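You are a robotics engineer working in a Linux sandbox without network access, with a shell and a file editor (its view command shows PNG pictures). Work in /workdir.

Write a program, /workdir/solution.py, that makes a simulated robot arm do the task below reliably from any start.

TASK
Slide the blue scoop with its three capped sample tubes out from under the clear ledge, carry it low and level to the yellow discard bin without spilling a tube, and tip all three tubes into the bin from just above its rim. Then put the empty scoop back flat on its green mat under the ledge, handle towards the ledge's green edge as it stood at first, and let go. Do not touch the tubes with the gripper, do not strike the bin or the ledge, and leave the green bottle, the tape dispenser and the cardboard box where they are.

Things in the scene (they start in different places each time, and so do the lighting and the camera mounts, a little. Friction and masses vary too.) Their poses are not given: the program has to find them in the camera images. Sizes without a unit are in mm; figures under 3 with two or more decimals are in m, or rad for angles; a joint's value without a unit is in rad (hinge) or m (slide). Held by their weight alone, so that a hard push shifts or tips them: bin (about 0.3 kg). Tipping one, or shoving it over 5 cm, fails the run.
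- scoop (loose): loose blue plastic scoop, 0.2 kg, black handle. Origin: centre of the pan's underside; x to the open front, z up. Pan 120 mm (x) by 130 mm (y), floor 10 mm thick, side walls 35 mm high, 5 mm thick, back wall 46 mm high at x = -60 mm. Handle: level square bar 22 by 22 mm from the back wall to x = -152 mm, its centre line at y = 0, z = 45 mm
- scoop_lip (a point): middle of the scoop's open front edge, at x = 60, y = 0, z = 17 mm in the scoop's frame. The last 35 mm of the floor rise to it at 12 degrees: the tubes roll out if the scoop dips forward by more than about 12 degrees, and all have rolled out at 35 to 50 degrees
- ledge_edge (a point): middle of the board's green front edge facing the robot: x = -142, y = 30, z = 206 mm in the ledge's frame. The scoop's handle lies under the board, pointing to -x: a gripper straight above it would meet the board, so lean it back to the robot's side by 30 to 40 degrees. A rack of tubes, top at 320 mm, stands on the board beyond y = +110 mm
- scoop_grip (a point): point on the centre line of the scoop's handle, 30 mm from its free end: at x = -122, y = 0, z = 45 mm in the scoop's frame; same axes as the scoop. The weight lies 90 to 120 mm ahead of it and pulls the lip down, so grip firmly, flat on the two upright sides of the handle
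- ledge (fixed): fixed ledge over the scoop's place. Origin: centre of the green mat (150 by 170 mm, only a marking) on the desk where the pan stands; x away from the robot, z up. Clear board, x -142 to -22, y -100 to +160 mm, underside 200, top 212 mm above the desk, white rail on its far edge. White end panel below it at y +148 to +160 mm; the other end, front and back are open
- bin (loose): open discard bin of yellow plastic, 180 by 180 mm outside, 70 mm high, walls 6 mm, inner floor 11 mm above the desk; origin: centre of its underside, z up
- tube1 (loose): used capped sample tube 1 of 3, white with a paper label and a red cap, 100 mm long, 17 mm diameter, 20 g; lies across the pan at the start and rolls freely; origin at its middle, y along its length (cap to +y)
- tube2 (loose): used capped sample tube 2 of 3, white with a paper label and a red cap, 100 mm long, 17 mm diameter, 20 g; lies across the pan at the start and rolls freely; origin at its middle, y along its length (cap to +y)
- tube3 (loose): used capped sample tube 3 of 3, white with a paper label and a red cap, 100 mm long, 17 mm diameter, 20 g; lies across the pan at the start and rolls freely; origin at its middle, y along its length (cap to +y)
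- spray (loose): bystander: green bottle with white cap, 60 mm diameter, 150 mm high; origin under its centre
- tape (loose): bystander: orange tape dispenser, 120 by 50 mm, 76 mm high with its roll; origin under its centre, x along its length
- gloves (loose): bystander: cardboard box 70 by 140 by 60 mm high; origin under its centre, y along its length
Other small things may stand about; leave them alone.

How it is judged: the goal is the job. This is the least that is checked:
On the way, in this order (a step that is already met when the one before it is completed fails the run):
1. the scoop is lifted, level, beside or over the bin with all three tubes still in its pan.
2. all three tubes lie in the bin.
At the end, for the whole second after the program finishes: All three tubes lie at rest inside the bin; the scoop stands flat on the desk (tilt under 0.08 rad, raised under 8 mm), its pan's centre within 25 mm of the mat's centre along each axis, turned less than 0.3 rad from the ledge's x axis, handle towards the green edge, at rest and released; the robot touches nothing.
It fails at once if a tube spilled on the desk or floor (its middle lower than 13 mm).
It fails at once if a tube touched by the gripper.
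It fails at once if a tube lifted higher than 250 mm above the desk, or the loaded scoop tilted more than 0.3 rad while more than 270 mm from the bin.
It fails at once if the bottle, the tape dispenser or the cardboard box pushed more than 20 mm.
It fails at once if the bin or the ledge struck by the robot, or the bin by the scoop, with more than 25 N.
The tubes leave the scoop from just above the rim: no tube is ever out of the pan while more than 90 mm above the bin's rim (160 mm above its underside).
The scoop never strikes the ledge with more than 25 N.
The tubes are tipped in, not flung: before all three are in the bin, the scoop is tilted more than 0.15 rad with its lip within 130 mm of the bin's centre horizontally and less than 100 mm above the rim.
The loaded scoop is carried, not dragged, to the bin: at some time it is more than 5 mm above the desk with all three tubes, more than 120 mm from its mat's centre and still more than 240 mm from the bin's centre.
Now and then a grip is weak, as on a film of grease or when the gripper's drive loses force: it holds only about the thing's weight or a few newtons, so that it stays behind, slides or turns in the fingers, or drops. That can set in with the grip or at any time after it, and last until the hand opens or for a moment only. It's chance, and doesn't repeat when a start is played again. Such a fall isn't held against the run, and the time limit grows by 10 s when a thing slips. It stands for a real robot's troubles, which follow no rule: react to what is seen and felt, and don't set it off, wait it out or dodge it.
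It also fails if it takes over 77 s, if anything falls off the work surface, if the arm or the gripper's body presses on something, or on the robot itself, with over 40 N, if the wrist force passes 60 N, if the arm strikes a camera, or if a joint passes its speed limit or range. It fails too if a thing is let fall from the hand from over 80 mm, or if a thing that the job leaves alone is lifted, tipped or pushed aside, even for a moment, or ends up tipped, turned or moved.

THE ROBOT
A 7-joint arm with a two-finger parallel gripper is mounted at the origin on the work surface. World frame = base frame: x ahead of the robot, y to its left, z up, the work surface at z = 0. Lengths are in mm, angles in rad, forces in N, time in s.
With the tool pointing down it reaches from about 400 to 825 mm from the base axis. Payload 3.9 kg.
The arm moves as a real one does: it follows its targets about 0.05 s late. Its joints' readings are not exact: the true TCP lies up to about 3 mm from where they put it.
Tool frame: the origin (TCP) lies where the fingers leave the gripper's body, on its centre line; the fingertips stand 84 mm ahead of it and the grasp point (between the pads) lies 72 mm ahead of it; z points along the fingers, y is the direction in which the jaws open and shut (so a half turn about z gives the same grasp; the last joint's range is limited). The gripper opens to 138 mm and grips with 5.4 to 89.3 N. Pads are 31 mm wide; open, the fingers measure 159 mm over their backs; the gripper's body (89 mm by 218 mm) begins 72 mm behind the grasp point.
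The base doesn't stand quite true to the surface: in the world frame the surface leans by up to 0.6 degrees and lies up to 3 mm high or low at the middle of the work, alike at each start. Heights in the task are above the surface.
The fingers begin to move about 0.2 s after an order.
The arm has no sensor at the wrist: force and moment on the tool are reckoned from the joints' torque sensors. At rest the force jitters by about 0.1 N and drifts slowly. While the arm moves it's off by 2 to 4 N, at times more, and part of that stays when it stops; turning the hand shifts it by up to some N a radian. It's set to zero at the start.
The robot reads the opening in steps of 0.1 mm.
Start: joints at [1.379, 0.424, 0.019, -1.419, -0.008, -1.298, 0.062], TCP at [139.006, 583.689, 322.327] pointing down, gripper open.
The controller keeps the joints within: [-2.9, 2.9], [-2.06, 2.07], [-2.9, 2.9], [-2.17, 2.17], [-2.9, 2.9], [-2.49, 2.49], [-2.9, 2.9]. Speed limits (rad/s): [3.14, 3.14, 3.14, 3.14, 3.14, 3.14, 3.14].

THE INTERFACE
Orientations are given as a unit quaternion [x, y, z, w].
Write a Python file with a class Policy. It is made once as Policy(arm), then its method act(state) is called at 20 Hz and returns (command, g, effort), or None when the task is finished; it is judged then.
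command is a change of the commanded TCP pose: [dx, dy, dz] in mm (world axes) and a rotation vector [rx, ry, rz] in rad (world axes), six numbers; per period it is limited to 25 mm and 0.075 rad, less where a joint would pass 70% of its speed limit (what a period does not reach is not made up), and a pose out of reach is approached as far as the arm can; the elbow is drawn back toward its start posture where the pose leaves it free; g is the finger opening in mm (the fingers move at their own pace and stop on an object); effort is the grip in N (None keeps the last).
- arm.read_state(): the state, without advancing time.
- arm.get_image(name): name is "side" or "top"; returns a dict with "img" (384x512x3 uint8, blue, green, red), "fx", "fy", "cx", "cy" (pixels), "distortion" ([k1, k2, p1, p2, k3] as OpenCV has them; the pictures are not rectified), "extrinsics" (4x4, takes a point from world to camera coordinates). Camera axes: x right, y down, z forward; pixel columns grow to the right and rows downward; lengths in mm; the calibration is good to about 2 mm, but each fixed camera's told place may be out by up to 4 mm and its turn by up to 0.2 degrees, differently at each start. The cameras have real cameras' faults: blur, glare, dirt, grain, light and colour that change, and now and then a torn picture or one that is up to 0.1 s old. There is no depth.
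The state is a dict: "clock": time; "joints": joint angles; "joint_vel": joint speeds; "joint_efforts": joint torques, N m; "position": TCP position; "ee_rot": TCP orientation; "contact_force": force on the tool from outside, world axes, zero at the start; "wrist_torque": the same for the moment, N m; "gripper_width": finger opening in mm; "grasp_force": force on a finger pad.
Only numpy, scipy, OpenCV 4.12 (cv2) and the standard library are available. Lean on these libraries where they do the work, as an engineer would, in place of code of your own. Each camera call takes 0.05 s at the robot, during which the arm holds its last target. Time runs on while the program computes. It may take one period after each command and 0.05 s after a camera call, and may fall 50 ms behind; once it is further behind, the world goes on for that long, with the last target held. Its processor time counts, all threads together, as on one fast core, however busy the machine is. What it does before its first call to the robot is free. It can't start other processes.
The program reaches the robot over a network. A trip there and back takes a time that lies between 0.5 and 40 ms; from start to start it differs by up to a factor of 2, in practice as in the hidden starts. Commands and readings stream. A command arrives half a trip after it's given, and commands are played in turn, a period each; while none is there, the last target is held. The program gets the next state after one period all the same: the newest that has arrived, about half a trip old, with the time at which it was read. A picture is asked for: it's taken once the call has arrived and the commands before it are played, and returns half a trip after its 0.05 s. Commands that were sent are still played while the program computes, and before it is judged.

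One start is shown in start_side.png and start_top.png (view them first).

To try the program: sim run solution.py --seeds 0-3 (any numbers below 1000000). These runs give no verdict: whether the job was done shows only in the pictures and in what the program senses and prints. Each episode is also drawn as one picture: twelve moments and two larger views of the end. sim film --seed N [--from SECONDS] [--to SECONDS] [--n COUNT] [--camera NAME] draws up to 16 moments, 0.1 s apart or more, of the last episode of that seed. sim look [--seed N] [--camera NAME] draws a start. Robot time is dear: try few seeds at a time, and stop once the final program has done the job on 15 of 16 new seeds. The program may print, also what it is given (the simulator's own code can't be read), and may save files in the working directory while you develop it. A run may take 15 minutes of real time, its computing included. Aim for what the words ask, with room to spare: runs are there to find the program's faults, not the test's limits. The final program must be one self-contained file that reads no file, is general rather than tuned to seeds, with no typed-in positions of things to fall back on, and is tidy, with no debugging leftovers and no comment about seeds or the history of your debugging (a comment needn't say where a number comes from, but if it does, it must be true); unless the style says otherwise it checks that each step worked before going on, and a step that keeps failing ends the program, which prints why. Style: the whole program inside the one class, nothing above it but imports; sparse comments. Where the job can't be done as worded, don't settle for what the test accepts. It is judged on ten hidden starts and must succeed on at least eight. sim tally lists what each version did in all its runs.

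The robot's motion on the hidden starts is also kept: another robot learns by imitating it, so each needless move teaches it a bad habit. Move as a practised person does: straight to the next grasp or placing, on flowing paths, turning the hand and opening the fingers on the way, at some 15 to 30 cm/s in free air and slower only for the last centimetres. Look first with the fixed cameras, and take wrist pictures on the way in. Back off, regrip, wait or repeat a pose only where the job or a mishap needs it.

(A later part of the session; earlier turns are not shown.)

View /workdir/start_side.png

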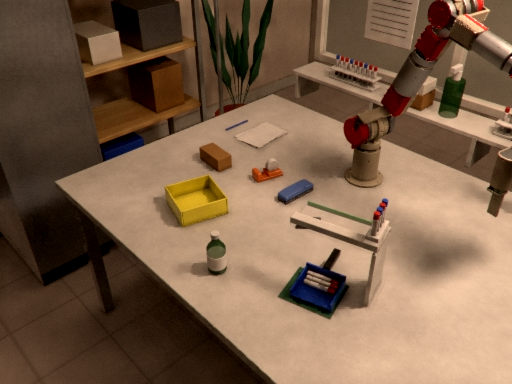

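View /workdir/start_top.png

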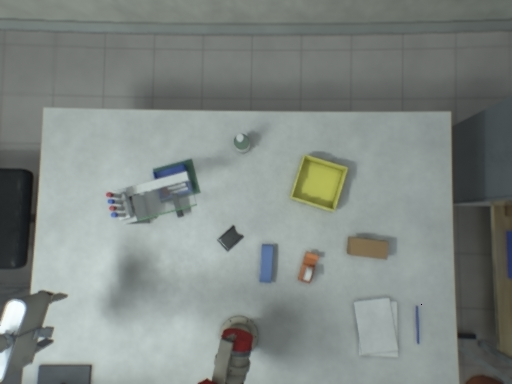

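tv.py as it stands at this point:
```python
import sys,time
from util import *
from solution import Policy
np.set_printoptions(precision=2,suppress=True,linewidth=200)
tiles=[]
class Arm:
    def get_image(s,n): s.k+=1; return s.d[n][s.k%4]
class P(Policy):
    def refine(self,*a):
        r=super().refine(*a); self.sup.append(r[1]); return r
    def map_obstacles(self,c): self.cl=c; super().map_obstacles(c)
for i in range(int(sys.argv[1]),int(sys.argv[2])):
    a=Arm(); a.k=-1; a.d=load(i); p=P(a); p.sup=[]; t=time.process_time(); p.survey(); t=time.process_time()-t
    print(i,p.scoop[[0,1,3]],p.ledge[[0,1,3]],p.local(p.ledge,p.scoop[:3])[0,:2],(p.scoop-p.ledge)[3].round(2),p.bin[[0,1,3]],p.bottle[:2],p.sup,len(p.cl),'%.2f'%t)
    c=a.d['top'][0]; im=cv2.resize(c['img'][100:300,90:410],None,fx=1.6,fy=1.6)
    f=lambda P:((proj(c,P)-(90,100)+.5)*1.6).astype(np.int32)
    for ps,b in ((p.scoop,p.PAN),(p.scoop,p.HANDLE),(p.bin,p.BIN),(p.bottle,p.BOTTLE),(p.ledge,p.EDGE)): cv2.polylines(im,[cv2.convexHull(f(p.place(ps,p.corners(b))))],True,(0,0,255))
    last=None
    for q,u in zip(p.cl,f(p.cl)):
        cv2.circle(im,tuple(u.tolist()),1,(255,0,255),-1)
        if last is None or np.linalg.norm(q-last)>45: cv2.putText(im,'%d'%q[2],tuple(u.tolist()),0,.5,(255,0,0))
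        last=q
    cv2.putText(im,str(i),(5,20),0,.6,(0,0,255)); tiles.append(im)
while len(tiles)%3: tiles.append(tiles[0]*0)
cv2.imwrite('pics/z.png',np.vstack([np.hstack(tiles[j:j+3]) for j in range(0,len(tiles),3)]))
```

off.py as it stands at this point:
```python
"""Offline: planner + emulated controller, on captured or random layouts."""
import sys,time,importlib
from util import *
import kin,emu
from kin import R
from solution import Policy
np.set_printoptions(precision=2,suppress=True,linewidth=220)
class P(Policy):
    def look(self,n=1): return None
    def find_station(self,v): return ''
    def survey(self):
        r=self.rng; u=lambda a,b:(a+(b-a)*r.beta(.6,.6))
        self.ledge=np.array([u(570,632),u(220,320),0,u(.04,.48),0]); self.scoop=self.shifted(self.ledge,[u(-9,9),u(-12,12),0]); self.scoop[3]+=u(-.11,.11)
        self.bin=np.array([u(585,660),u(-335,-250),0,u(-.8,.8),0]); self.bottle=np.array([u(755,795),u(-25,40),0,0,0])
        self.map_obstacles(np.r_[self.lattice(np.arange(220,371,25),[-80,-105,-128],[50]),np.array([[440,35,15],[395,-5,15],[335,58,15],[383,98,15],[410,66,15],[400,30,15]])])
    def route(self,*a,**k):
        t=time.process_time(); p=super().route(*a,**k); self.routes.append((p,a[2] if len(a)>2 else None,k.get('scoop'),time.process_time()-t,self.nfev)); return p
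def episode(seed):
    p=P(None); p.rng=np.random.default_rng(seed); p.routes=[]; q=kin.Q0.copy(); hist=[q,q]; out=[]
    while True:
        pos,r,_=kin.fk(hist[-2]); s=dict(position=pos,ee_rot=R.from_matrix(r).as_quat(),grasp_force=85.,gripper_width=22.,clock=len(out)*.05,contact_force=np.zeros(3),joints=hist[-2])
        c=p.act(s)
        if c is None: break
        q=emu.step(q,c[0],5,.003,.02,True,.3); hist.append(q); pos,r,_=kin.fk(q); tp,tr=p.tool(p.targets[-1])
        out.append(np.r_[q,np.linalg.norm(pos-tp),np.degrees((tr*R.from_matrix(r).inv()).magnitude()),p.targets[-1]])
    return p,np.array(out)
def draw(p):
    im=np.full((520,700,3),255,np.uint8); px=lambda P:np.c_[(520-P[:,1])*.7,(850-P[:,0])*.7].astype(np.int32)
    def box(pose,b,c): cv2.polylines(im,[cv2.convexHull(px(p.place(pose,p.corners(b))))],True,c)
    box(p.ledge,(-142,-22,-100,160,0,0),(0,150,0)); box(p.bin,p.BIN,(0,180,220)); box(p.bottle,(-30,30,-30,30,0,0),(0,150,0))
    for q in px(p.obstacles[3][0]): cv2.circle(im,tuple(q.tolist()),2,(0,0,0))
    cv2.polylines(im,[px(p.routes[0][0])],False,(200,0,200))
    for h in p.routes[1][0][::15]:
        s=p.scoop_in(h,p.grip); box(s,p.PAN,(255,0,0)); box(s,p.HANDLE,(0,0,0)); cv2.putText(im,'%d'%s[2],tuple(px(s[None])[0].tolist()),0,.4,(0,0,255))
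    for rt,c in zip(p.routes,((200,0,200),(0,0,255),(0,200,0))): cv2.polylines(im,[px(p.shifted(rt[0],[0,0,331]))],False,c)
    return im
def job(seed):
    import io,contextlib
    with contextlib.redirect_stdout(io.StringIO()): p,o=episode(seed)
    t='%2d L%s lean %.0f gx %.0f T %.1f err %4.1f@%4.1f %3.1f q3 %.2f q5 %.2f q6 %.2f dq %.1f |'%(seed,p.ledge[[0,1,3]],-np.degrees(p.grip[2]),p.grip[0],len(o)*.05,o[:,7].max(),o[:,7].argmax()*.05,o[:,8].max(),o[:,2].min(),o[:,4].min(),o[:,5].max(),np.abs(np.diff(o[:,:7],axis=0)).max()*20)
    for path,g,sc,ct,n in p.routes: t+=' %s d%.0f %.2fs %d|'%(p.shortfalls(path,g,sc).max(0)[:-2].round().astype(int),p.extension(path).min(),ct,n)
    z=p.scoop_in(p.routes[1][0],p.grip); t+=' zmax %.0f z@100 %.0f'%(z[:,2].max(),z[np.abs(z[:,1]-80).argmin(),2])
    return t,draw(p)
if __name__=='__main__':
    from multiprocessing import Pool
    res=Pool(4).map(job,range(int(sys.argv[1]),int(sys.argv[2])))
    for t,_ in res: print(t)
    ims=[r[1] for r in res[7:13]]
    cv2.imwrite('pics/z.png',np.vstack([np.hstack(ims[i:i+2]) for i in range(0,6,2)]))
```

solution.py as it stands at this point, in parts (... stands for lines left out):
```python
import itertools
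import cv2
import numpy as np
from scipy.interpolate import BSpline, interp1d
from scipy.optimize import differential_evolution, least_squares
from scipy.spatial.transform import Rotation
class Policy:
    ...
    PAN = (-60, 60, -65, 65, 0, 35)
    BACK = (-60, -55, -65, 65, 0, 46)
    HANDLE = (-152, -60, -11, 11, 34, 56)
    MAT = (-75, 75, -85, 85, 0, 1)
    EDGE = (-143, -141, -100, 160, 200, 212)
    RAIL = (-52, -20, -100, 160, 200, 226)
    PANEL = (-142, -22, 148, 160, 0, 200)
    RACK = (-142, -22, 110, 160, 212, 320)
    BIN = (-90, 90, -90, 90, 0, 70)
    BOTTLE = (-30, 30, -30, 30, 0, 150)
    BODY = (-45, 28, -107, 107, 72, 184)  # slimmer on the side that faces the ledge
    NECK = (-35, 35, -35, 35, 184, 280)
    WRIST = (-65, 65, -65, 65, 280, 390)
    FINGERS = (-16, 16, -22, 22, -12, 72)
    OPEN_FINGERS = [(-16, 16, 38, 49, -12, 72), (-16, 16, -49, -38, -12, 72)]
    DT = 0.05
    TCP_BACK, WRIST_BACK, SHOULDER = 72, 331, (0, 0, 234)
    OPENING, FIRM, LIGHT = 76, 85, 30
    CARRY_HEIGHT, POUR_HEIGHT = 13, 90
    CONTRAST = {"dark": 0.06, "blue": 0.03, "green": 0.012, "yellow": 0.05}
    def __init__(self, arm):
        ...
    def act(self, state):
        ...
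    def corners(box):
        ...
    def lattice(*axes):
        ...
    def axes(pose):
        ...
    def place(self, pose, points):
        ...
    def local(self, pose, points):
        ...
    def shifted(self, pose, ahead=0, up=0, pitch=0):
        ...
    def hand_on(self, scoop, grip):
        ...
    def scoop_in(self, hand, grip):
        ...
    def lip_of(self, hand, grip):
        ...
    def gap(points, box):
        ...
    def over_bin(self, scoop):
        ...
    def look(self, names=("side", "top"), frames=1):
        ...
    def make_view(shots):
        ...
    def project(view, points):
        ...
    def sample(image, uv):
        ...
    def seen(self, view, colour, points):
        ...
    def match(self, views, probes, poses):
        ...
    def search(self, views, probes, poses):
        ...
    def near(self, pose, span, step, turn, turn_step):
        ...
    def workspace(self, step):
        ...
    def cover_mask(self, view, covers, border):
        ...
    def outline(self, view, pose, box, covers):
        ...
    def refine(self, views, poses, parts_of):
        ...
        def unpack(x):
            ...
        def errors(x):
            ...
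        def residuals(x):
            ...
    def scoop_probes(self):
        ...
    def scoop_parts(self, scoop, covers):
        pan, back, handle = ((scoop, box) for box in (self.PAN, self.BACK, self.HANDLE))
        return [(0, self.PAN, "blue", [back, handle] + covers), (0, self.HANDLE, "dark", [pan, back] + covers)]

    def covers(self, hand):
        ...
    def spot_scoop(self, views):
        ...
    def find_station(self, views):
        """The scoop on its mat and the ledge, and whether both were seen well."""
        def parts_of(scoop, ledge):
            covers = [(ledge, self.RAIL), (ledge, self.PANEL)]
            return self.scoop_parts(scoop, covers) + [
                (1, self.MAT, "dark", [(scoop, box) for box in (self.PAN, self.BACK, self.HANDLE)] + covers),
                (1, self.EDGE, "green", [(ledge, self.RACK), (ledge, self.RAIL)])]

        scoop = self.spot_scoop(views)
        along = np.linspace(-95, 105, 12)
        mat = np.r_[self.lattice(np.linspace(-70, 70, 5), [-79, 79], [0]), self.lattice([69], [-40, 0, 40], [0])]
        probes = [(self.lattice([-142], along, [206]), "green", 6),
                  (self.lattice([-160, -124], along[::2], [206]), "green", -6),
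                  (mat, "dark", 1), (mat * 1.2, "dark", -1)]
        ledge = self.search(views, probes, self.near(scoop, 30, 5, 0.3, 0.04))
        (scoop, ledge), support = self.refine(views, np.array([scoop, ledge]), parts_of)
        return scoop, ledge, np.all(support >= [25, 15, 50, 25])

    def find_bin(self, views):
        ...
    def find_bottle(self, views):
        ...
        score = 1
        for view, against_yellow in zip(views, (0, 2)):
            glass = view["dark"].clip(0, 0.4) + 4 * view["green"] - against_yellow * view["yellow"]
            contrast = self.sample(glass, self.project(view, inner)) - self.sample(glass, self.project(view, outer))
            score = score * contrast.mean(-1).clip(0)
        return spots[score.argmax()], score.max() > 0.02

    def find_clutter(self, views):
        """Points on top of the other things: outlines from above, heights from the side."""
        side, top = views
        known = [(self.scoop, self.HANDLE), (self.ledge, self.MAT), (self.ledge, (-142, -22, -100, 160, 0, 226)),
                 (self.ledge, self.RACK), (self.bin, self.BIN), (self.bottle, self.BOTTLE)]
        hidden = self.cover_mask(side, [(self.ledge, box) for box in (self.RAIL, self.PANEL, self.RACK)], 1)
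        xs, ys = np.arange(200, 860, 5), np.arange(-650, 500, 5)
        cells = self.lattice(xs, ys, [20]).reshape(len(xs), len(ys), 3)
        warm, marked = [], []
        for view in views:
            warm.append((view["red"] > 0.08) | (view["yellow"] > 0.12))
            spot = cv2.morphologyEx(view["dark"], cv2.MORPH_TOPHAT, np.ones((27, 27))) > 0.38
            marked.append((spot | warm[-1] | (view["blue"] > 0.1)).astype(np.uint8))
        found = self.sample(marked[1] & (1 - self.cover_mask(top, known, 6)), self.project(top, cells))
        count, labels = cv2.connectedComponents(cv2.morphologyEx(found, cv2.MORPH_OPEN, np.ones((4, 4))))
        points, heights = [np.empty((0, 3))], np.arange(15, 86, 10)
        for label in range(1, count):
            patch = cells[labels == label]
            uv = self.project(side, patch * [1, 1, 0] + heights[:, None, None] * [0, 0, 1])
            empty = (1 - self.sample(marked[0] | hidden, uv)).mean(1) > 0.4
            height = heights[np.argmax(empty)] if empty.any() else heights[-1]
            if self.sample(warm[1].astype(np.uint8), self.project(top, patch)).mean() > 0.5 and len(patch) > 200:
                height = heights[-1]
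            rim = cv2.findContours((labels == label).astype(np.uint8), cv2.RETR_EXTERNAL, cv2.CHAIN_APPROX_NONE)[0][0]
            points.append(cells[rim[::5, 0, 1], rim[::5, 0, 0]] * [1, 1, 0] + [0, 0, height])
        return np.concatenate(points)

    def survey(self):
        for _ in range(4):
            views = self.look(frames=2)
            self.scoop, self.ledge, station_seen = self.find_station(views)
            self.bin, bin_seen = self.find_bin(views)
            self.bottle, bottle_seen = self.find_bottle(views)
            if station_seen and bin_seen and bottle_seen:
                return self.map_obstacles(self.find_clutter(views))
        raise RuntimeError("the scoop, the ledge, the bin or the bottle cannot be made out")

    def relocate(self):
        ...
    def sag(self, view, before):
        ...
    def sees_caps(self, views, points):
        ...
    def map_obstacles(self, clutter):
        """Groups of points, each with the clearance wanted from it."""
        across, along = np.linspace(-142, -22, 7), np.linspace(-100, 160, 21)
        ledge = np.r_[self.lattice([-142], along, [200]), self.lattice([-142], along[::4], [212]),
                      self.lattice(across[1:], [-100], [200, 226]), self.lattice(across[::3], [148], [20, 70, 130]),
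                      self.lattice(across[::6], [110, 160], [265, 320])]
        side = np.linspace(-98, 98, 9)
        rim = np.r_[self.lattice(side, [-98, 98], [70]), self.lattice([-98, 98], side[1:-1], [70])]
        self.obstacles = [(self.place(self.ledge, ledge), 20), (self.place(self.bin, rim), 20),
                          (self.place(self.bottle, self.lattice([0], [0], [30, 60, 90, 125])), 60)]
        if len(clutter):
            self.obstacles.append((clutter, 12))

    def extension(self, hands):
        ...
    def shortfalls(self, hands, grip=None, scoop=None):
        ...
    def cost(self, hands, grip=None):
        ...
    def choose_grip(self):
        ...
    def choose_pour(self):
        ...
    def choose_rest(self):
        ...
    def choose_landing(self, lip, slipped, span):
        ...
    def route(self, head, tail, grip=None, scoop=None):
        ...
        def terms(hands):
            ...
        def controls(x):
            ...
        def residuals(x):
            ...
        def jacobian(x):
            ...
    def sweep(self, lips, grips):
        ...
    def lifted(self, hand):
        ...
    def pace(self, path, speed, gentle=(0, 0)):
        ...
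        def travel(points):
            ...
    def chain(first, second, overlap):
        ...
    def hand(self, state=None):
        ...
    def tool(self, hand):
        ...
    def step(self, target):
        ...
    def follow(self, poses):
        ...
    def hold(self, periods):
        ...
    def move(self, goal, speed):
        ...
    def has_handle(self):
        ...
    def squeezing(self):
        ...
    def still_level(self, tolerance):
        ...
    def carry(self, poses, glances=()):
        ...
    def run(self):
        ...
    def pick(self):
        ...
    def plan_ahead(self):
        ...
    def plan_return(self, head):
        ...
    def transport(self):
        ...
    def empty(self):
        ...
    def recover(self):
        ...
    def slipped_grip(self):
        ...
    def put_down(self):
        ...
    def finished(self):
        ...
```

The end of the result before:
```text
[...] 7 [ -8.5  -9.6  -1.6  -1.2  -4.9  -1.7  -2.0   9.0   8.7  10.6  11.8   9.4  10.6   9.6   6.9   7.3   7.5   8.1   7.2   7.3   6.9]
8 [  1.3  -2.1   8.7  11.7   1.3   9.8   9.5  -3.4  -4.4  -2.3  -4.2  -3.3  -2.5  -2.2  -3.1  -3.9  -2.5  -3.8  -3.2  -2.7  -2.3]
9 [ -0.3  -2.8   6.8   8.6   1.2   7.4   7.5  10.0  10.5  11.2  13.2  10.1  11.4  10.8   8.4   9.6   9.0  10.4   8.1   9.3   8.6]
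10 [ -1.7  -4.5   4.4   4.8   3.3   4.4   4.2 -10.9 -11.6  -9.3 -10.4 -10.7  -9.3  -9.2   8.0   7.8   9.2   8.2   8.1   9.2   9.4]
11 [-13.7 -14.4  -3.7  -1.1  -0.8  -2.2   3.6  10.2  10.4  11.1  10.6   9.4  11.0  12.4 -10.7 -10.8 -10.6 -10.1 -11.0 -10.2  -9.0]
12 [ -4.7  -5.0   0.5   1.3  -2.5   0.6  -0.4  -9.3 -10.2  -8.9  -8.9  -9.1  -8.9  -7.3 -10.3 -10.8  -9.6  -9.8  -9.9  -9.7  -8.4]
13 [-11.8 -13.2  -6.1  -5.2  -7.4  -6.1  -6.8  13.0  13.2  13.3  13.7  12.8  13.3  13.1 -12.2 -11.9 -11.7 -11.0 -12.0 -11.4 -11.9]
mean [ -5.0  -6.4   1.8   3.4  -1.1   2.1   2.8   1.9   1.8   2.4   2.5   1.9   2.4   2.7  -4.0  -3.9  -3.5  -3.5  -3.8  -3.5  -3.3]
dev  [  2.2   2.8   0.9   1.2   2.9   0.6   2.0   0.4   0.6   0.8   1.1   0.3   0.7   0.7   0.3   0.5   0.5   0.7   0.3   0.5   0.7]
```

```bash
cd /workdir; python3 - <<'E'
s=open('solution.py').read()
def rep(a,b):
    global s
    assert a in s,a
    s=s.replace(a,b)
rep('''    BACK = (''','''    WALLS = (-60, 60, -65, 65, 12, 35)  # the pan without its shaded base
    BACK = (''')
rep('''        return [(0, self.PAN, "blue", [back, handle] + covers), (0, self.HANDLE, "dark", [pan, back] + covers)]''',
'''        return [(0, self.WALLS, "blue", [back, handle] + covers), (0, self.HANDLE, "dark", [pan, back] + covers),
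                (0, self.BACK, "dark", [(scoop, (-55,) + self.PAN[1:]), handle] + covers)]''')
rep("[25, 15, 50, 25]","[25, 15, 0, 50, 25]")
a=s.index("    def find_clutter"); b=s.index("    def survey")
s=s[:a]+'''    def find_clutter(self, top):
        """Points round the tops of the other things; the orange and brown ones are the tall ones."""
        known = [(self.scoop, self.HANDLE), (self.ledge, self.MAT), (self.ledge, (-142, -22, -100, 160, 0, 226)),
                 (self.ledge, self.RACK), (self.bin, self.BIN), (self.bottle, self.BOTTLE)]
        xs, ys = np.arange(200, 780, 5), np.arange(-650, 500, 5)
        cells = self.lattice(xs, ys, [20]).reshape(len(xs), len(ys), 3)
        uv = self.project(top, cells)
        warm = (self.sample(top["red"], uv) > 0.08) | (self.sample(top["yellow"], uv) > 0.15)
        black = self.sample(cv2.morphologyEx(top["dark"], cv2.MORPH_TOPHAT, np.ones((27, 27))), uv) > 0.42
        marked = warm | black | (self.sample(top["blue"], uv) > 0.12)
        marked &= self.sample(self.cover_mask(top, known, 6), uv) == 0
        marked = cv2.morphologyEx(marked.astype(np.uint8), cv2.MORPH_OPEN, np.ones((4, 4)))
        points = [np.empty((0, 3))]
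        for contour in cv2.findContours(marked, cv2.RETR_EXTERNAL, cv2.CHAIN_APPROX_NONE)[0]:
            column, row = contour[::5, 0].T
            tall = (warm & ~black)[row, column].mean() > 0.4
            points.append(np.c_[cells[row, column, :2], np.full(len(row), 76 if tall else 42)])
        return np.concatenate(points)

'''+s[b:]
rep("self.find_clutter(views))","self.find_clutter(views[1]))")
rep("(clutter, 12)","(clutter, 10)")
open('solution.py','w').write(s)
s=open('off.py').read()
rep("    def find_station(self,v): return ''\n","""    def finished(self): return True
    def look(self,*a,**k): return [None,None]
    def sag(self,*a): return 0.
    def sees_caps(self,*a): return False
""")
rep("    def look(self,n=1): return None\n","")
rep(",15]",",42]")
rep("self.shifted(self.ledge,[u(-9,9),u(-12,12),0])","np.r_[self.place(self.ledge,[u(-9,13),u(-12,13),0])[0],self.ledge[3:]]")
rep("p.shifted(rt[0],[0,0,331])","p.shifted(rt[0],up=331)")
rep("[:-2].round()","[:-3].round()")
open('off.py','w').write(s)
E
OMP_NUM_THREADS=1 python3 tv.py 0 14 | cut -c1-200;  cp pics/z.png pics/z2.png; OMP_NUM_THREADS=1 python3 off.py 0 40
```

View /workdir/pics/z2.png

```text
0 [617.41 246.13   0.1 ] [609.13 234.96   0.05] [ 8.87 10.71] 0.05 [ 623.36 -318.97   -0.66] [760.  10.] [array([ 83.,  50.,  19., 113.,  79.]), array([201.])] 54 0.24
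1 [600.2  313.64   0.45] [599.47 316.53   0.47] [-0.67 -2.9 ] -0.03 [ 610.76 -330.04   -0.12] [770.   0.] [array([ 80.,  50.,  21., 154., 130.]), array([173.])] 52 0.23
2 [597.   243.79  -0.03] [592.23 237.91   0.09] [5.29 5.42] -0.12 [ 639.85 -306.65   -0.44] [780.  30.] [array([ 72.,  47.,  16., 124.,  97.]), array([179.])] 56 0.23
3 [569.17 224.43   0.23] [574.09 227.37   0.31] [-5.58 -1.31] -0.08 [ 626.91 -274.54   -0.69] [790. -20.] [array([ 92.,  44.,  20., 139., 101.]), array([200.])] 45 0.22
4 [628.68 254.3   -0.01] [627.05 260.93   0.09] [ 1.06 -6.75] -0.1 [ 656.35 -327.22   -0.13] [790.  10.] [array([ 85.,  56.,   4., 133.,  96.]), array([196.])] 53 0.23
5 [614.39 294.9    0.08] [618.35 296.75   0.18] [-4.22 -1.12] -0.1 [ 619.92 -275.53   -0.27] [760.  20.] [array([ 92.,  45.,  20., 142., 111.]), array([176.])] 52 0.23
6 [612.42 248.94   0.17] [600.59 242.37   0.22] [12.96  3.88] -0.04 [ 599.25 -250.41   -0.21] [760. -30.] [array([ 84.,  55.,  18.,  95., 109.]), array([182.])] 55 0.23
7 [602.98 315.95   0.23] [606.17 305.72   0.15] [-1.59 10.6 ] 0.07 [ 637.99 -282.94   -0.53] [760.   0.] [array([ 94.,  49.,  16., 154., 109.]), array([202.])] 53 0.22
8 [599.3  317.51   0.38] [589.51 316.07   0.4 ] [ 9.58 -2.51] -0.03 [ 629.31 -281.51    0.04] [760. -20.] [array([ 78.,  51.,  18., 120., 129.]), array([182.])] 55 0.22
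9 [628.73 250.72   0.5 ] [626.41 237.3    0.4 ] [ 7.4  11.43] 0.09 [ 639.59 -316.47   -0.49] [790.  40.] [array([ 75.,  39.,  21., 118., 119.]), array([194.])] 44 0.23
10 [630.98 218.39   0.2 ] [625.55 227.17   0.11] [ 4.39 -9.34] 0.09 [ 640.76 -332.18   -0.52] [780. -20.] [array([ 89.,  52.,  18., 128.,  98.]), array([168.])] 54 0.24
11 [571.92 269.69  -0.03] [574.91 258.94   0.07] [-2.22 10.93] -0.1 [ 621.85 -255.71    0.09] [770.   0.] [array([ 70.,  59.,  12., 140.,  97.]), array([190.])] 18 0.24
12 [586.6  304.6    0.04] [584.88 313.35   0.13] [ 0.56 -8.89] -0.1 [ 654.93 -319.42   -0.17] [790.  30.] [array([ 98.,  57.,  19., 144., 109.]), array([183.])] 58 0.24
13 [611.53 314.9    0.05] [619.63 302.79   0.17] [-5.97 13.29] -0.12 [ 588.43 -260.94   -0.52] [780.  30.] [array([ 82.,  40.,  17., 137., 110.]), array([181.])] 53 0.24
multiprocessing.pool.RemoteTraceback: 
"""
Traceback (most recent call last):
  File "/workdir/off.py", line 41, in job
    with contextlib.redirect_stdout(io.StringIO()): p,o=episode(seed)
                                                        ~~~~~~~^^^^^^
  File "/workdir/off.py", line 24, in episode
    c=p.act(s)
  File "/workdir/solution.py", line 51, in act
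    return next(self.steps, None)
  File "/workdir/solution.py", line 558, in run
    if not ((yield from self.pick()) and (yield from self.transport())):
             ^^^^^^^^^^^^^^^^^^^^^^
  File "/workdir/solution.py", line 572, in pick
    path = self.route([start], [self.shifted(goal, up=25), goal], scoop=self.scoop)
  File "/workdir/off.py", line 19, in route
    t=time.process_time(); p=super().route(*a,**k); self.routes.append((p,a[2] if len(a)>2 else None,k.get('scoop'),time.process_time()-t,self.nfev)); return p
                                                                                                                                          ^^^^^^^^^
AttributeError: 'P' object has no attribute 'nfev'
"""

The above exception was the direct cause of the following exception:

Traceback (most recent call last):
  File "/workdir/off.py", line 48, in <module>
    res=Pool(4).map(job,range(int(sys.argv[1]),int(sys.argv[2])))
AttributeError: 'P' object has no attribute 'nfev'
```

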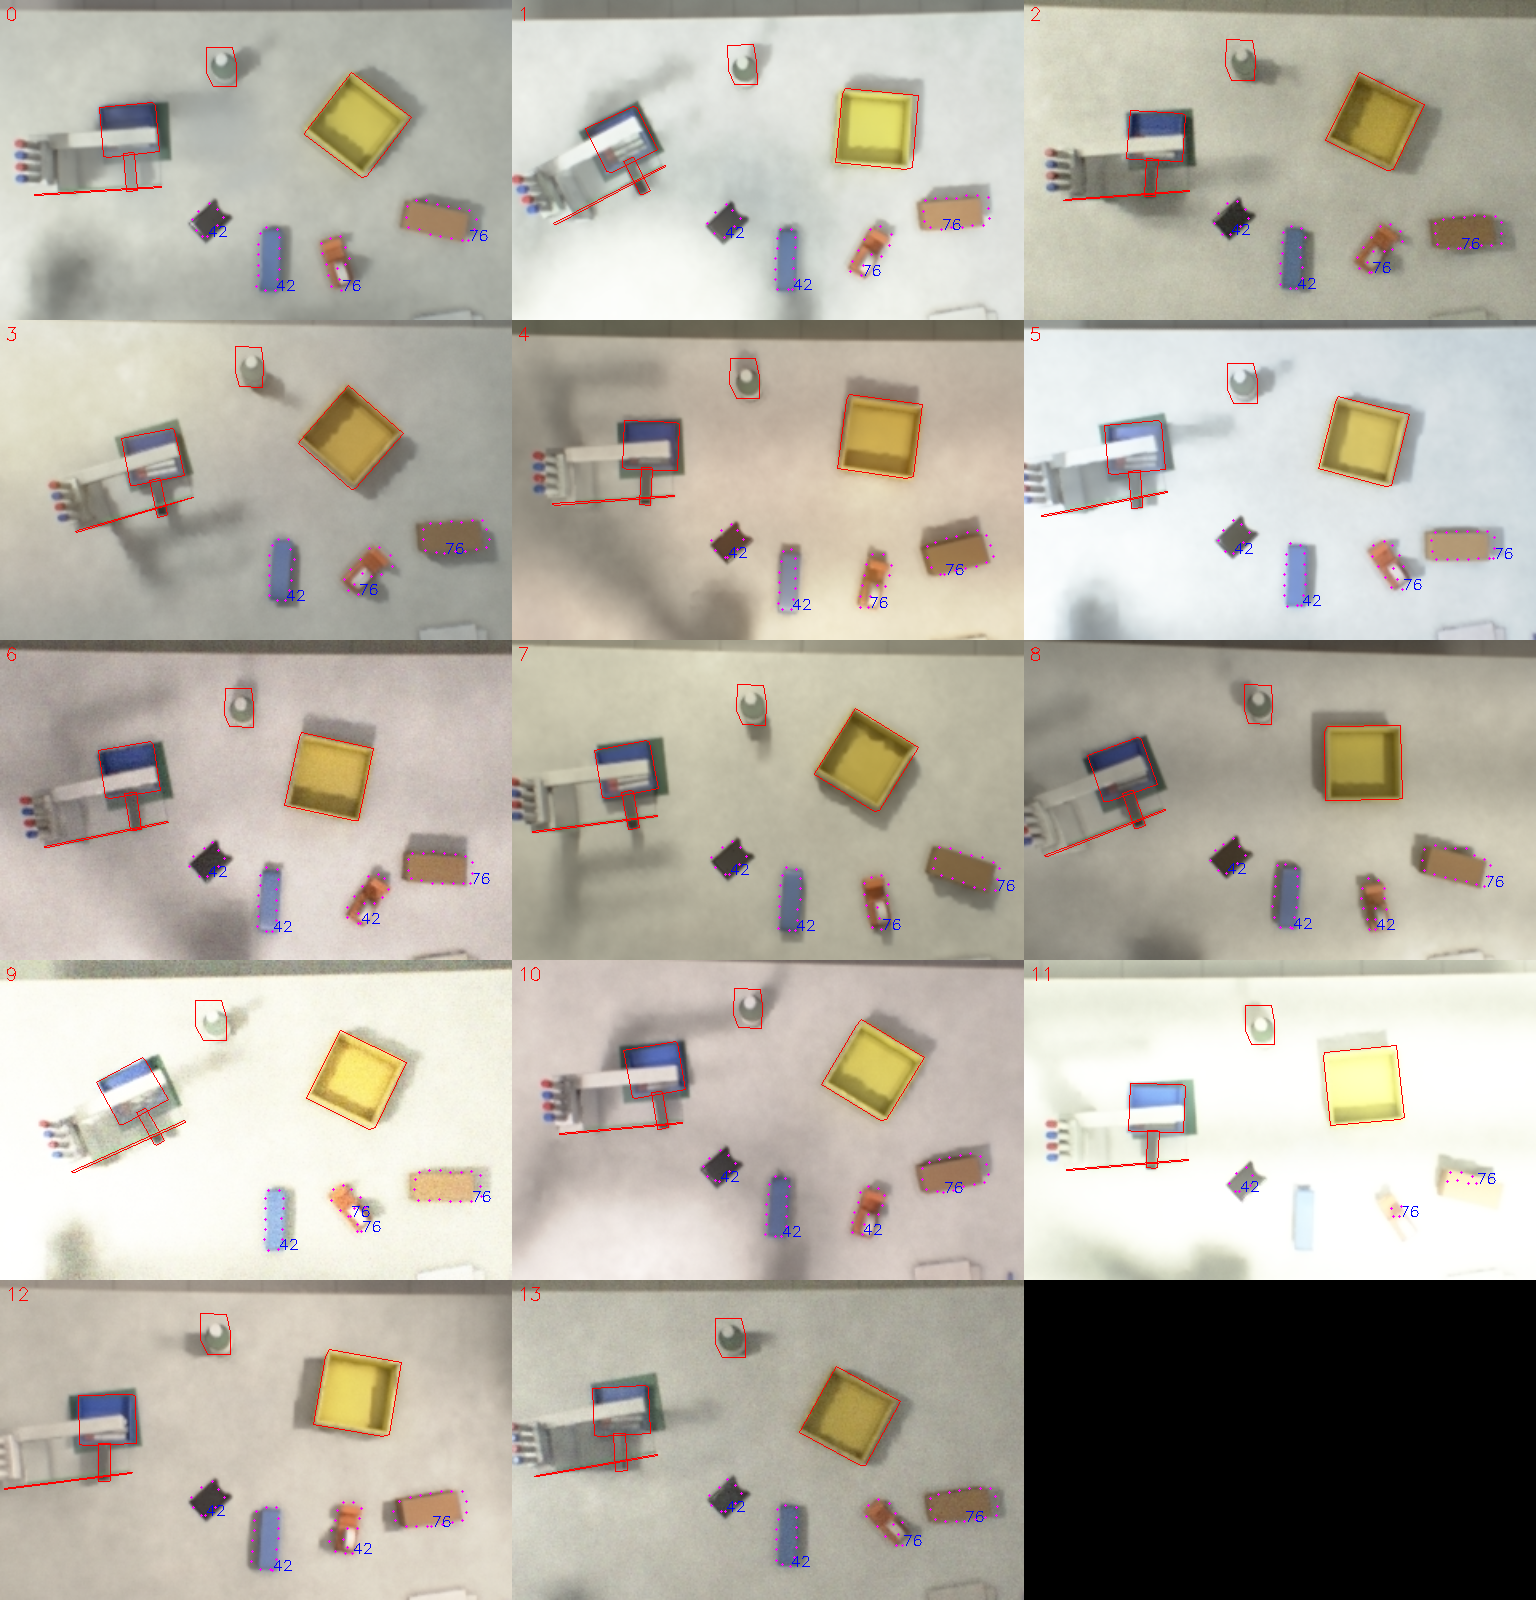

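```bash
cd /workdir; python3 - <<'E'
s=open('solution.py').read()
def rep(a,b):
    global s
    assert a in s,a
    s=s.replace(a,b)
rep('''        warm = (self.sample(top["red"], uv) > 0.08) | (self.sample(top["yellow"], uv) > 0.15)
        black = self.sample(cv2.morphologyEx(top["dark"], cv2.MORPH_TOPHAT, np.ones((27, 27))), uv) > 0.42
        marked = warm | black | (self.sample(top["blue"], uv) > 0.12)
''','''        red, yellow, blue = (self.sample(top[colour], uv) for colour in ("red", "yellow", "blue"))
        black = self.sample(cv2.morphologyEx(top["dark"], cv2.MORPH_TOPHAT, np.ones((27, 27))), uv) > 0.42
        warm = (red > 0.2) | (((red > 0.08) | (yellow > 0.15)) & ~black)
        marked = warm | black | (blue > 0.12)
''')
rep('''            tall = (warm & ~black)[row, column].mean() > 0.4
            points.append(np.c_[cells[row, column, :2], np.full(len(row), 76 if tall else 42)])''','''            height = 76 if warm[row, column].mean() > 0.4 else 42
            points.append(np.c_[cells[row, column, :2], np.full(len(row), height)])''')
open('solution.py','w').write(s)
s=open('off.py').read()
rep("self.nfev","0")
rep("r.beta(.6,.6)","r.beta(.35,.35)")
rep("' zmax %.0f z@100 %.0f'%(z[:,2].max(),z[np.abs(z[:,1]-80).argmin(),2])","' zmax %.0f risk %.1fs'%(z[:,2].max(),.05*sum(p.scoop_in(h,p.grip)[2]>20 and not p.over_bin(p.scoop_in(h,p.grip)) for h in p.way))")
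open('off.py','w').write(s)
E
OMP_NUM_THREADS=1 python3 off.py 0 60 | sed 's/s 0|/|/g'
```

```text
 0 L[627.1  313.05   0.2 ] lean 30 gx -130 T 16.1 err  0.0@ 0.0 0.0 q3 -1.10 q5 -0.06 q6 -0.03 dq 2.0 | [2 0 0 0 1] d426 0.07| [4 8 0 0] d368 0.22| [ 1 10  0  0] d368 0.14| zmax 90 risk 1.2s
 1 L[570.28 249.46   0.43] lean 28 gx -130 T 16.0 err  0.0@ 0.0 0.0 q3 -1.09 q5 -0.16 q6 -0.18 dq 1.7 | [7 0 0 0 1] d364 0.12| [ 9 11  0  0] d363 0.08| [ 1 11  0  0] d362 0.15| zmax 90 risk 1.0s
 2 L[595.23 319.8    0.2 ] lean 30 gx -128 T 15.9 err  0.2@ 4.0 0.0 q3 -1.25 q5 -0.18 q6 -0.01 dq 2.2 | [1 0 0 0 1] d402 0.07| [4 8 0 0] d363 0.15| [ 4 10  0  0] d363 0.16| zmax 90 risk 1.0s
 3 L[573.22 291.36   0.05] lean 28 gx -128 T 16.4 err  0.0@ 0.0 0.0 q3 -1.27 q5 -0.19 q6 -0.18 dq 2.0 | [3 0 0 0 0] d437 0.04| [24  7  0 16] d359 0.14| [24  6  0 15] d359 0.14| zmax 90 risk 1.4s
 4 L[622.81 319.92   0.39] lean 30 gx -128 T 15.5 err  0.0@ 0.0 0.0 q3 -1.04 q5 -0.27 q6 0.01 dq 1.7 | [1 0 0 0 1] d419 0.08| [ 4 11  0  0] d393 0.08| [ 0 11  0  0] d391 0.08| zmax 90 risk 1.1s
 5 L[622.3  220.37   0.48] lean 27 gx -122 T 14.7 err  0.0@ 0.0 0.0 q3 -0.95 q5 -0.05 q6 -0.14 dq 1.3 | [1 0 0 0 1] d392 0.12| [ 0 10  0  0] d376 0.14| [ 0 10  0  0] d369 0.12| zmax 90 risk 1.0s
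 6 L[618.56 268.96   0.43] lean 30 gx -130 T 15.2 err  0.0@ 0.0 0.0 q3 -1.24 q5 -0.23 q6 -0.00 dq 2.1 | [3 0 0 0 1] d396 0.06| [ 6 10  0  0] d374 0.14| [ 1 10  1  0] d373 0.15| zmax 91 risk 1.0s
 7 L[586.28 317.16   0.06] lean 27 gx -122 T 16.0 err  0.0@ 0.0 0.0 q3 -1.21 q5 -0.21 q6 -0.19 dq 2.1 | [0 0 0 0 0] d443 0.04| [13  7  0  5] d362 0.18| [12  8  0  5] d361 0.12| zmax 91 risk 1.1s
 8 L[574.33 310.76   0.31] lean 27 gx -122 T 15.4 err  0.0@ 0.0 0.0 q3 -0.76 q5 -0.06 q6 -0.08 dq 1.8 | [0 0 0 0 1] d394 0.07| [ 1 11  0  0] d381 0.07| [ 1 10  0  0] d381 0.12| zmax 90 risk 1.1s
 9 L[629.5  252.62   0.04] lean 30 gx -130 T 15.9 err  0.0@ 0.0 0.0 q3 -1.22 q5 -0.22 q6 -0.12 dq 1.9 | [1 0 0 0 0] d437 0.04| [9 9 0 4] d362 0.12| [ 2 10  0  0] d368 0.15| zmax 91 risk 0.8s
10 L[631.22 319.26   0.47] lean 28 gx -122 T 16.0 err  0.5@11.1 0.3 q3 -0.83 q5 -0.08 q6 -0.08 dq 2.2 | [1 0 0 0 1] d434 0.09| [ 2 11  1  0] d384 0.07| [ 0 11  1  0] d383 0.08| zmax 91 risk 1.1s
11 L[571.26 319.98   0.04] lean 27 gx -122 T 16.0 err  0.0@ 0.0 0.0 q3 -1.23 q5 -0.22 q6 -0.13 dq 1.3 | [0 0 0 0 0] d418 0.06| [23  8  0  0] d359 0.14| [22  7  0  7] d359 0.12| zmax 91 risk 1.5s
12 L[571.36 273.88   0.38] lean 30 gx -130 T 15.9 err  0.0@ 0.0 0.0 q3 -1.14 q5 -0.14 q6 -0.09 dq 1.7 | [2 0 0 0 1] d367 0.08| [5 8 5 0] d363 0.16| [2 9 5 0] d363 0.15| zmax 90 risk 1.3s
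13 L[629.65 220.08   0.48] lean 27 gx -122 T 14.6 err  0.0@ 0.0 0.0 q3 -0.80 q5 -0.05 q6 -0.12 dq 1.3 | [1 0 0 0 2] d407 0.09| [ 0 10  1  0] d381 0.13| [ 0 10  1  0] d385 0.16| zmax 92 risk 1.0s
14 L[626.76 281.     0.28] lean 27 gx -122 T 15.8 err  0.0@ 0.0 0.0 q3 -1.06 q5 -0.05 q6 -0.10 dq 2.1 | [0 0 0 0 1] d432 0.08| [1 9 0 0] d372 0.11| [0 9 0 0] d372 0.14| zmax 90 risk 1.2s
15 L[593.89 319.71   0.47] lean 30 gx -124 T 15.5 err  0.0@ 0.0 0.0 q3 -1.17 q5 -0.22 q6 -0.02 dq 1.9 | [1 0 0 0 1] d397 0.08| [ 3 11  0  0] d379 0.14| [ 0 11  0  0] d380 0.16| zmax 90 risk 1.0s
16 L[612.58 222.32   0.48] lean 27 gx -122 T 14.8 err  0.0@ 0.0 0.0 q3 -0.94 q5 -0.04 q6 -0.15 dq 1.4 | [1 0 0 0 1] d386 0.08| [ 2 10  0  0] d369 0.12| [1 9 0 0] d371 0.16| zmax 90 risk 1.0s
17 L[631.46 296.63   0.11] lean 27 gx -122 T 14.8 err  0.0@ 0.0 0.0 q3 -1.10 q5 -0.30 q6 -0.19 dq 1.4 | [6 0 0 0 0] d469 0.05| [ 5 12  0  0] d389 0.09| [ 2 11  0  0] d380 0.10| zmax 90 risk 1.1s
18 L[579.79 317.05   0.29] lean 30 gx -128 T 15.7 err  1.7@ 5.2 0.7 q3 -1.24 q5 -0.15 q6 -0.02 dq 2.2 | [2 0 0 0 1] d386 0.09| [4 7 0 0] d363 0.13| [ 2 11  0  0] d370 0.18| zmax 91 risk 1.1s
19 L[575.88 318.71   0.08] lean 29 gx -126 T 16.3 err  5.7@ 4.5 0.3 q3 -1.21 q5 -0.17 q6 -0.06 dq 2.2 | [0 0 0 0 0] d408 0.08| [ 3 10  0  0] d364 0.24| [20  6  0  9] d359 0.19| zmax 90 risk 1.0s
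20 L[582.02 221.53   0.48] lean 25 gx -124 T 15.4 err  0.0@ 0.0 0.0 q3 -0.96 q5 -0.02 q6 -0.26 dq 1.7 | [1 0 0 0 1] d374 0.12| [2 9 0 0] d366 0.13| [ 2 10  0  0] d367 0.10| zmax 90 risk 1.2s
21 L[611.78 319.73   0.47] lean 27 gx -122 T 15.0 err  0.4@10.5 0.3 q3 -0.89 q5 -0.18 q6 -0.08 dq 2.2 | [0 0 0 0 1] d420 0.08| [ 0 11  0  0] d388 0.09| [ 0 11  0  0] d388 0.11| zmax 90 risk 1.1s
22 L[622.74 220.33   0.04] lean 30 gx -130 T 15.9 err  4.4@ 4.5 0.2 q3 -0.88 q5 -0.15 q6 -0.06 dq 2.2 | [3 0 0 0 0] d422 0.05| [ 5 11  2  0] d363 0.18| [4 9 2 0] d363 0.17| zmax 90 risk 1.2s
23 L[604.47 278.73   0.18] lean 27 gx -122 T 15.3 err  0.0@ 0.0 0.0 q3 -1.14 q5 -0.20 q6 -0.09 dq 1.5 | [0 0 0 0 1] d419 0.08| [ 2 11  0  0] d373 0.09| [ 2 10  0  0] d370 0.12| zmax 90 risk 1.0s
24 L[592.2  278.94   0.26] lean 30 gx -126 T 15.7 err  0.0@ 0.0 0.0 q3 -0.95 q5 -0.03 q6 -0.02 dq 1.6 | [2 0 0 0 1] d385 0.07| [ 5 10  0  0] d364 0.19| [ 2 10  0  0] d364 0.17| zmax 92 risk 1.0s
25 L[632.   238.03   0.04] lean 27 gx -124 T 15.8 err  0.0@ 0.0 0.0 q3 -1.19 q5 -0.17 q6 -0.18 dq 1.7 | [0 0 0 0 0] d440 0.03| [ 2 12  0  0] d364 0.24| [ 3 12  0  0] d364 0.24| zmax 90 risk 1.2s
26 L[625.33 220.12   0.37] lean 30 gx -126 T 15.4 err  0.0@ 0.0 0.0 q3 -1.12 q5 -0.17 q6 -0.07 dq 2.0 | [1 0 0 0 1] d390 0.09| [ 4 10  1  0] d366 0.19| [ 2 10  1  0] d366 0.14| zmax 92 risk 1.1s
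27 L[626.26 225.7    0.04] lean 27 gx -122 T 15.3 err  0.0@ 0.0 0.0 q3 -1.02 q5 -0.09 q6 -0.11 dq 2.0 | [0 0 0 0 1] d426 0.06| [ 3 10  0  0] d363 0.14| [2 9 0 0] d363 0.17| zmax 91 risk 1.2s
28 L[631.99 220.46   0.15] lean 27 gx -122 T 14.8 err  0.0@ 0.0 0.0 q3 -1.19 q5 -0.23 q6 -0.07 dq 1.8 | [0 0 0 0 1] d405 0.07| [3 9 0 0] d370 0.13| [ 2 10  0  0] d370 0.15| zmax 92 risk 1.1s
29 L[570.08 307.21   0.48] lean 27 gx -122 T 15.3 err  0.0@ 0.0 0.0 q3 -1.06 q5 -0.03 q6 -0.11 dq 1.3 | [1 0 0 0 1] d389 0.09| [3 9 0 0] d364 0.14| [ 1 10  0  0] d366 0.18| zmax 90 risk 1.1s
30 L[579.49 220.49   0.46] lean 25 gx -126 T 15.4 err  0.6@10.8 0.3 q3 -0.91 q5 -0.04 q6 -0.27 dq 2.2 | [2 0 0 0 1] d377 0.10| [ 4 10  0  0] d378 0.16| [ 1 10  0  0] d373 0.20| zmax 91 risk 1.0s
31 L[631.96 293.29   0.48] lean 27 gx -122 T 15.2 err  0.0@ 0.0 0.0 q3 -0.88 q5 -0.06 q6 -0.09 dq 1.2 | [0 0 0 0 1] d426 0.11| [ 1 10  0  0] d379 0.10| [ 0 10  0  0] d381 0.15| zmax 90 risk 1.2s
32 L[571.59 280.9    0.41] lean 27 gx -122 T 15.5 err  0.0@10.9 0.0 q3 -1.09 q5 -0.21 q6 -0.14 dq 2.2 | [1 0 0 0 1] d374 0.11| [ 2 10  0  0] d376 0.17| [ 1 10  0  0] d380 0.19| zmax 91 risk 1.1s
33 L[590.46 317.44   0.39] lean 29 gx -126 T 16.0 err  0.0@ 0.0 0.0 q3 -1.17 q5 -0.22 q6 -0.03 dq 2.1 | [1 0 0 0 1] d395 0.09| [ 4 10  0  0] d386 0.10| [ 1 10  0  0] d367 0.20| zmax 91 risk 1.1s
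34 L[570.   225.63   0.13] lean 25 gx -130 T 16.2 err  0.0@ 0.0 0.0 q3 -1.45 q5 -0.22 q6 -0.19 dq 2.0 | [15  0  0  0  0] d386 0.10| [16  7  0  5] d363 0.25| [8 9 0 0] d360 0.17| zmax 90 risk 2.4s
35 L[588.29 320.     0.09] lean 30 gx -124 T 15.6 err  0.0@ 0.0 0.0 q3 -1.31 q5 -0.21 q6 -0.16 dq 1.0 | [8 0 0 0 0] d444 0.07| [10  8  0  5] d362 0.11| [8 8 0 4] d362 0.25| zmax 90 risk 0.9s
36 L[575.86 310.66   0.35] lean 27 gx -122 T 15.9 err  0.0@ 0.0 0.0 q3 -1.14 q5 -0.06 q6 -0.08 dq 2.1 | [0 0 0 0 1] d400 0.06| [ 1 10  0  0] d378 0.17| [3 7 0 0] d363 0.20| zmax 91 risk 1.2s
37 L[603.75 220.13   0.16] lean 29 gx -126 T 15.0 err  0.0@ 0.0 0.0 q3 -1.07 q5 -0.14 q6 -0.04 dq 2.1 | [1 0 0 0 1] d387 0.07| [ 4 10  0  0] d369 0.14| [ 3 10  0  0] d370 0.17| zmax 92 risk 1.0s
38 L[623.94 278.96   0.48] lean 29 gx -126 T 15.7 err  0.3@11.0 0.2 q3 -0.94 q5 -0.12 q6 -0.05 dq 2.2 | [1 0 0 0 1] d408 0.08| [ 4 10  1  0] d381 0.20| [ 0 10  1  0] d377 0.22| zmax 90 risk 1.1s
39 L[597.81 228.92   0.17] lean 27 gx -122 T 15.2 err  2.3@ 4.0 0.2 q3 -1.24 q5 -0.19 q6 -0.09 dq 2.2 | [0 0 0 0 1] d389 0.07| [ 4 10  0  0] d364 0.18| [ 4 10  0  0] d364 0.18| zmax 92 risk 1.0s
40 L[603.27 319.96   0.36] lean 28 gx -124 T 15.9 err  0.0@ 0.0 0.0 q3 -1.12 q5 -0.23 q6 -0.05 dq 2.1 | [0 0 0 0 1] d409 0.09| [ 2 10  0  0] d374 0.19| [ 1 10  0  0] d374 0.16| zmax 90 risk 1.2s
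41 L[570.29 312.65   0.21] lean 27 gx -122 T 15.9 err  0.0@ 0.0 0.0 q3 -0.93 q5 -0.08 q6 -0.09 dq 2.1 | [0 0 0 0 1] d391 0.09| [ 3 10  0  0] d364 0.20| [ 3 10  0  0] d364 0.12| zmax 90 risk 1.2s
42 L[621.76 220.13   0.25] lean 27 gx -122 T 14.6 err  0.0@ 0.0 0.0 q3 -0.95 q5 -0.04 q6 -0.08 dq 1.9 | [0 0 0 0 1] d393 0.07| [1 9 0 0] d372 0.16| [1 9 0 0] d376 0.20| zmax 92 risk 0.9s
43 L[631.97 220.     0.45] lean 29 gx -124 T 15.2 err  0.0@ 0.0 0.0 q3 -0.84 q5 -0.03 q6 -0.07 dq 1.6 | [0 0 0 0 1] d401 0.11| [ 3 10  1  0] d375 0.17| [ 0 10  1  0] d377 0.12| zmax 90 risk 1.0s
44 L[576.6  227.67   0.04] lean 23 gx -128 T 15.2 err  0.0@ 0.0 0.0 q3 -0.91 q5 -0.09 q6 -0.19 dq 2.0 | [3 0 0 0 1] d388 0.08| [ 5 10  0  0] d362 0.13| [ 4 10  0  0] d362 0.15| zmax 92 risk 1.1s
45 L[604.58 242.97   0.35] lean 27 gx -122 T 15.4 err  0.0@ 0.0 0.0 q3 -0.89 q5 -0.04 q6 -0.10 dq 1.3 | [0 0 0 0 1] d387 0.08| [1 8 0 0] d373 0.15| [1 9 0 0] d367 0.14| zmax 90 risk 1.2s
46 L[631.95 228.65   0.48] lean 27 gx -122 T 14.6 err  0.0@ 0.0 0.0 q3 -0.70 q5 -0.07 q6 -0.11 dq 1.2 | [1 0 0 0 1] d408 0.08| [ 3 11  0  0] d395 0.13| [ 0 11  0  0] d395 0.16| zmax 90 risk 1.0s
47 L[600.3  318.64   0.46] lean 27 gx -122 T 15.1 err  0.3@10.6 0.2 q3 -1.03 q5 -0.23 q6 -0.07 dq 2.2 | [0 0 0 0 1] d411 0.07| [ 1 11  0  0] d387 0.17| [ 1 11  0  0] d388 0.12| zmax 90 risk 1.1s
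48 L[584.05 249.71   0.18] lean 27 gx -124 T 15.5 err  3.0@ 4.5 0.0 q3 -0.88 q5 -0.09 q6 -0.09 dq 2.2 | [1 0 0 0 1] d391 0.07| [ 3 10  0  0] d366 0.11| [ 1 11  0  0] d367 0.12| zmax 91 risk 1.0s
49 L[582.22 240.96   0.48] lean 28 gx -130 T 15.9 err  0.0@ 0.0 0.0 q3 -1.26 q5 -0.22 q6 -0.19 dq 1.7 | [5 0 0 0 1] d369 0.12| [7 9 1 0] d369 0.13| [ 2 10  1  0] d365 0.16| zmax 92 risk 1.2s
50 L[573.32 220.22   0.38] lean 26 gx -130 T 15.9 err  0.0@ 0.0 0.0 q3 -1.18 q5 -0.20 q6 -0.24 dq 2.0 | [8 0 0 0 1] d366 0.08| [ 9 10  0  0] d364 0.13| [ 2 10  0  0] d362 0.17| zmax 91 risk 1.2s
51 L[629.58 279.56   0.47] lean 29 gx -126 T 14.9 err  0.0@ 0.0 0.0 q3 -1.12 q5 -0.26 q6 -0.02 dq 2.0 | [1 0 0 0 1] d412 0.08| [ 4 10  0  0] d392 0.13| [ 0 10  0  0] d393 0.10| zmax 91 risk 1.0s
52 L[604.08 320.     0.48] lean 27 gx -122 T 15.2 err  0.0@ 0.0 0.0 q3 -0.94 q5 -0.06 q6 -0.08 dq 1.2 | [0 0 0 0 1] d413 0.08| [1 9 0 0] d376 0.15| [ 0 10  0  0] d379 0.09| zmax 90 risk 1.2s
53 L[570.   224.93   0.04] lean 22 gx -130 T 16.2 err  6.2@ 4.8 0.7 q3 -0.95 q5 -0.15 q6 -0.22 dq 2.2 | [6 0 0 0 0] d398 0.05| [ 8 10  0  2] d361 0.14| [ 6 10  0  2] d361 0.13| zmax 91 risk 1.2s
54 L[575.07 220.35   0.04] lean 24 gx -130 T 16.2 err  0.0@ 0.0 0.0 q3 -0.92 q5 -0.14 q6 -0.19 dq 1.8 | [11  0  0  0  0] d391 0.07| [12 10  0  0] d360 0.14| [ 8 10  0  0] d360 0.16| zmax 91 risk 1.0s
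55 L[598.69 242.93   0.04] lean 28 gx -122 T 16.0 err  0.0@ 0.0 0.0 q3 -1.01 q5 -0.17 q6 -0.11 dq 2.1 | [0 0 0 0 0] d415 0.05| [3 8 0 0] d364 0.13| [2 8 0 0] d364 0.20| zmax 91 risk 1.0s
56 L[632.   311.62   0.4 ] lean 30 gx -126 T 15.6 err  0.0@ 0.0 0.0 q3 -0.73 q5 -0.07 q6 -0.01 dq 1.5 | [2 0 0 0 1] d418 0.08| [ 4 11  0  0] d389 0.09| [ 0 12  0  0] d388 0.12| zmax 90 risk 1.2s
57 L[616.32 312.99   0.45] lean 27 gx -124 T 15.7 err  0.1@10.9 0.1 q3 -0.78 q5 -0.09 q6 -0.08 dq 2.2 | [0 0 0 0 1] d424 0.08| [ 2 11  0  0] d389 0.11| [ 0 12  1  0] d383 0.13| zmax 90 risk 1.1s
58 L[572.97 280.82   0.48] lean 30 gx -126 T 16.0 err  0.2@ 2.8 0.0 q3 -0.90 q5 -0.03 q6 -0.20 dq 2.2 | [1 0 0 0 1] d371 0.11| [ 4 11  0  0] d372 0.10| [ 1 10  0  0] d363 0.14| zmax 90 risk 1.1s
59 L[587.01 223.4    0.31] lean 26 gx -122 T 15.2 err  0.0@ 0.0 0.0 q3 -1.23 q5 -0.20 q6 -0.17 dq 1.9 | [0 0 0 0 1] d370 0.08| [2 9 0 0] d367 0.14| [2 9 0 0] d364 0.18| zmax 92 risk 1.0s
```

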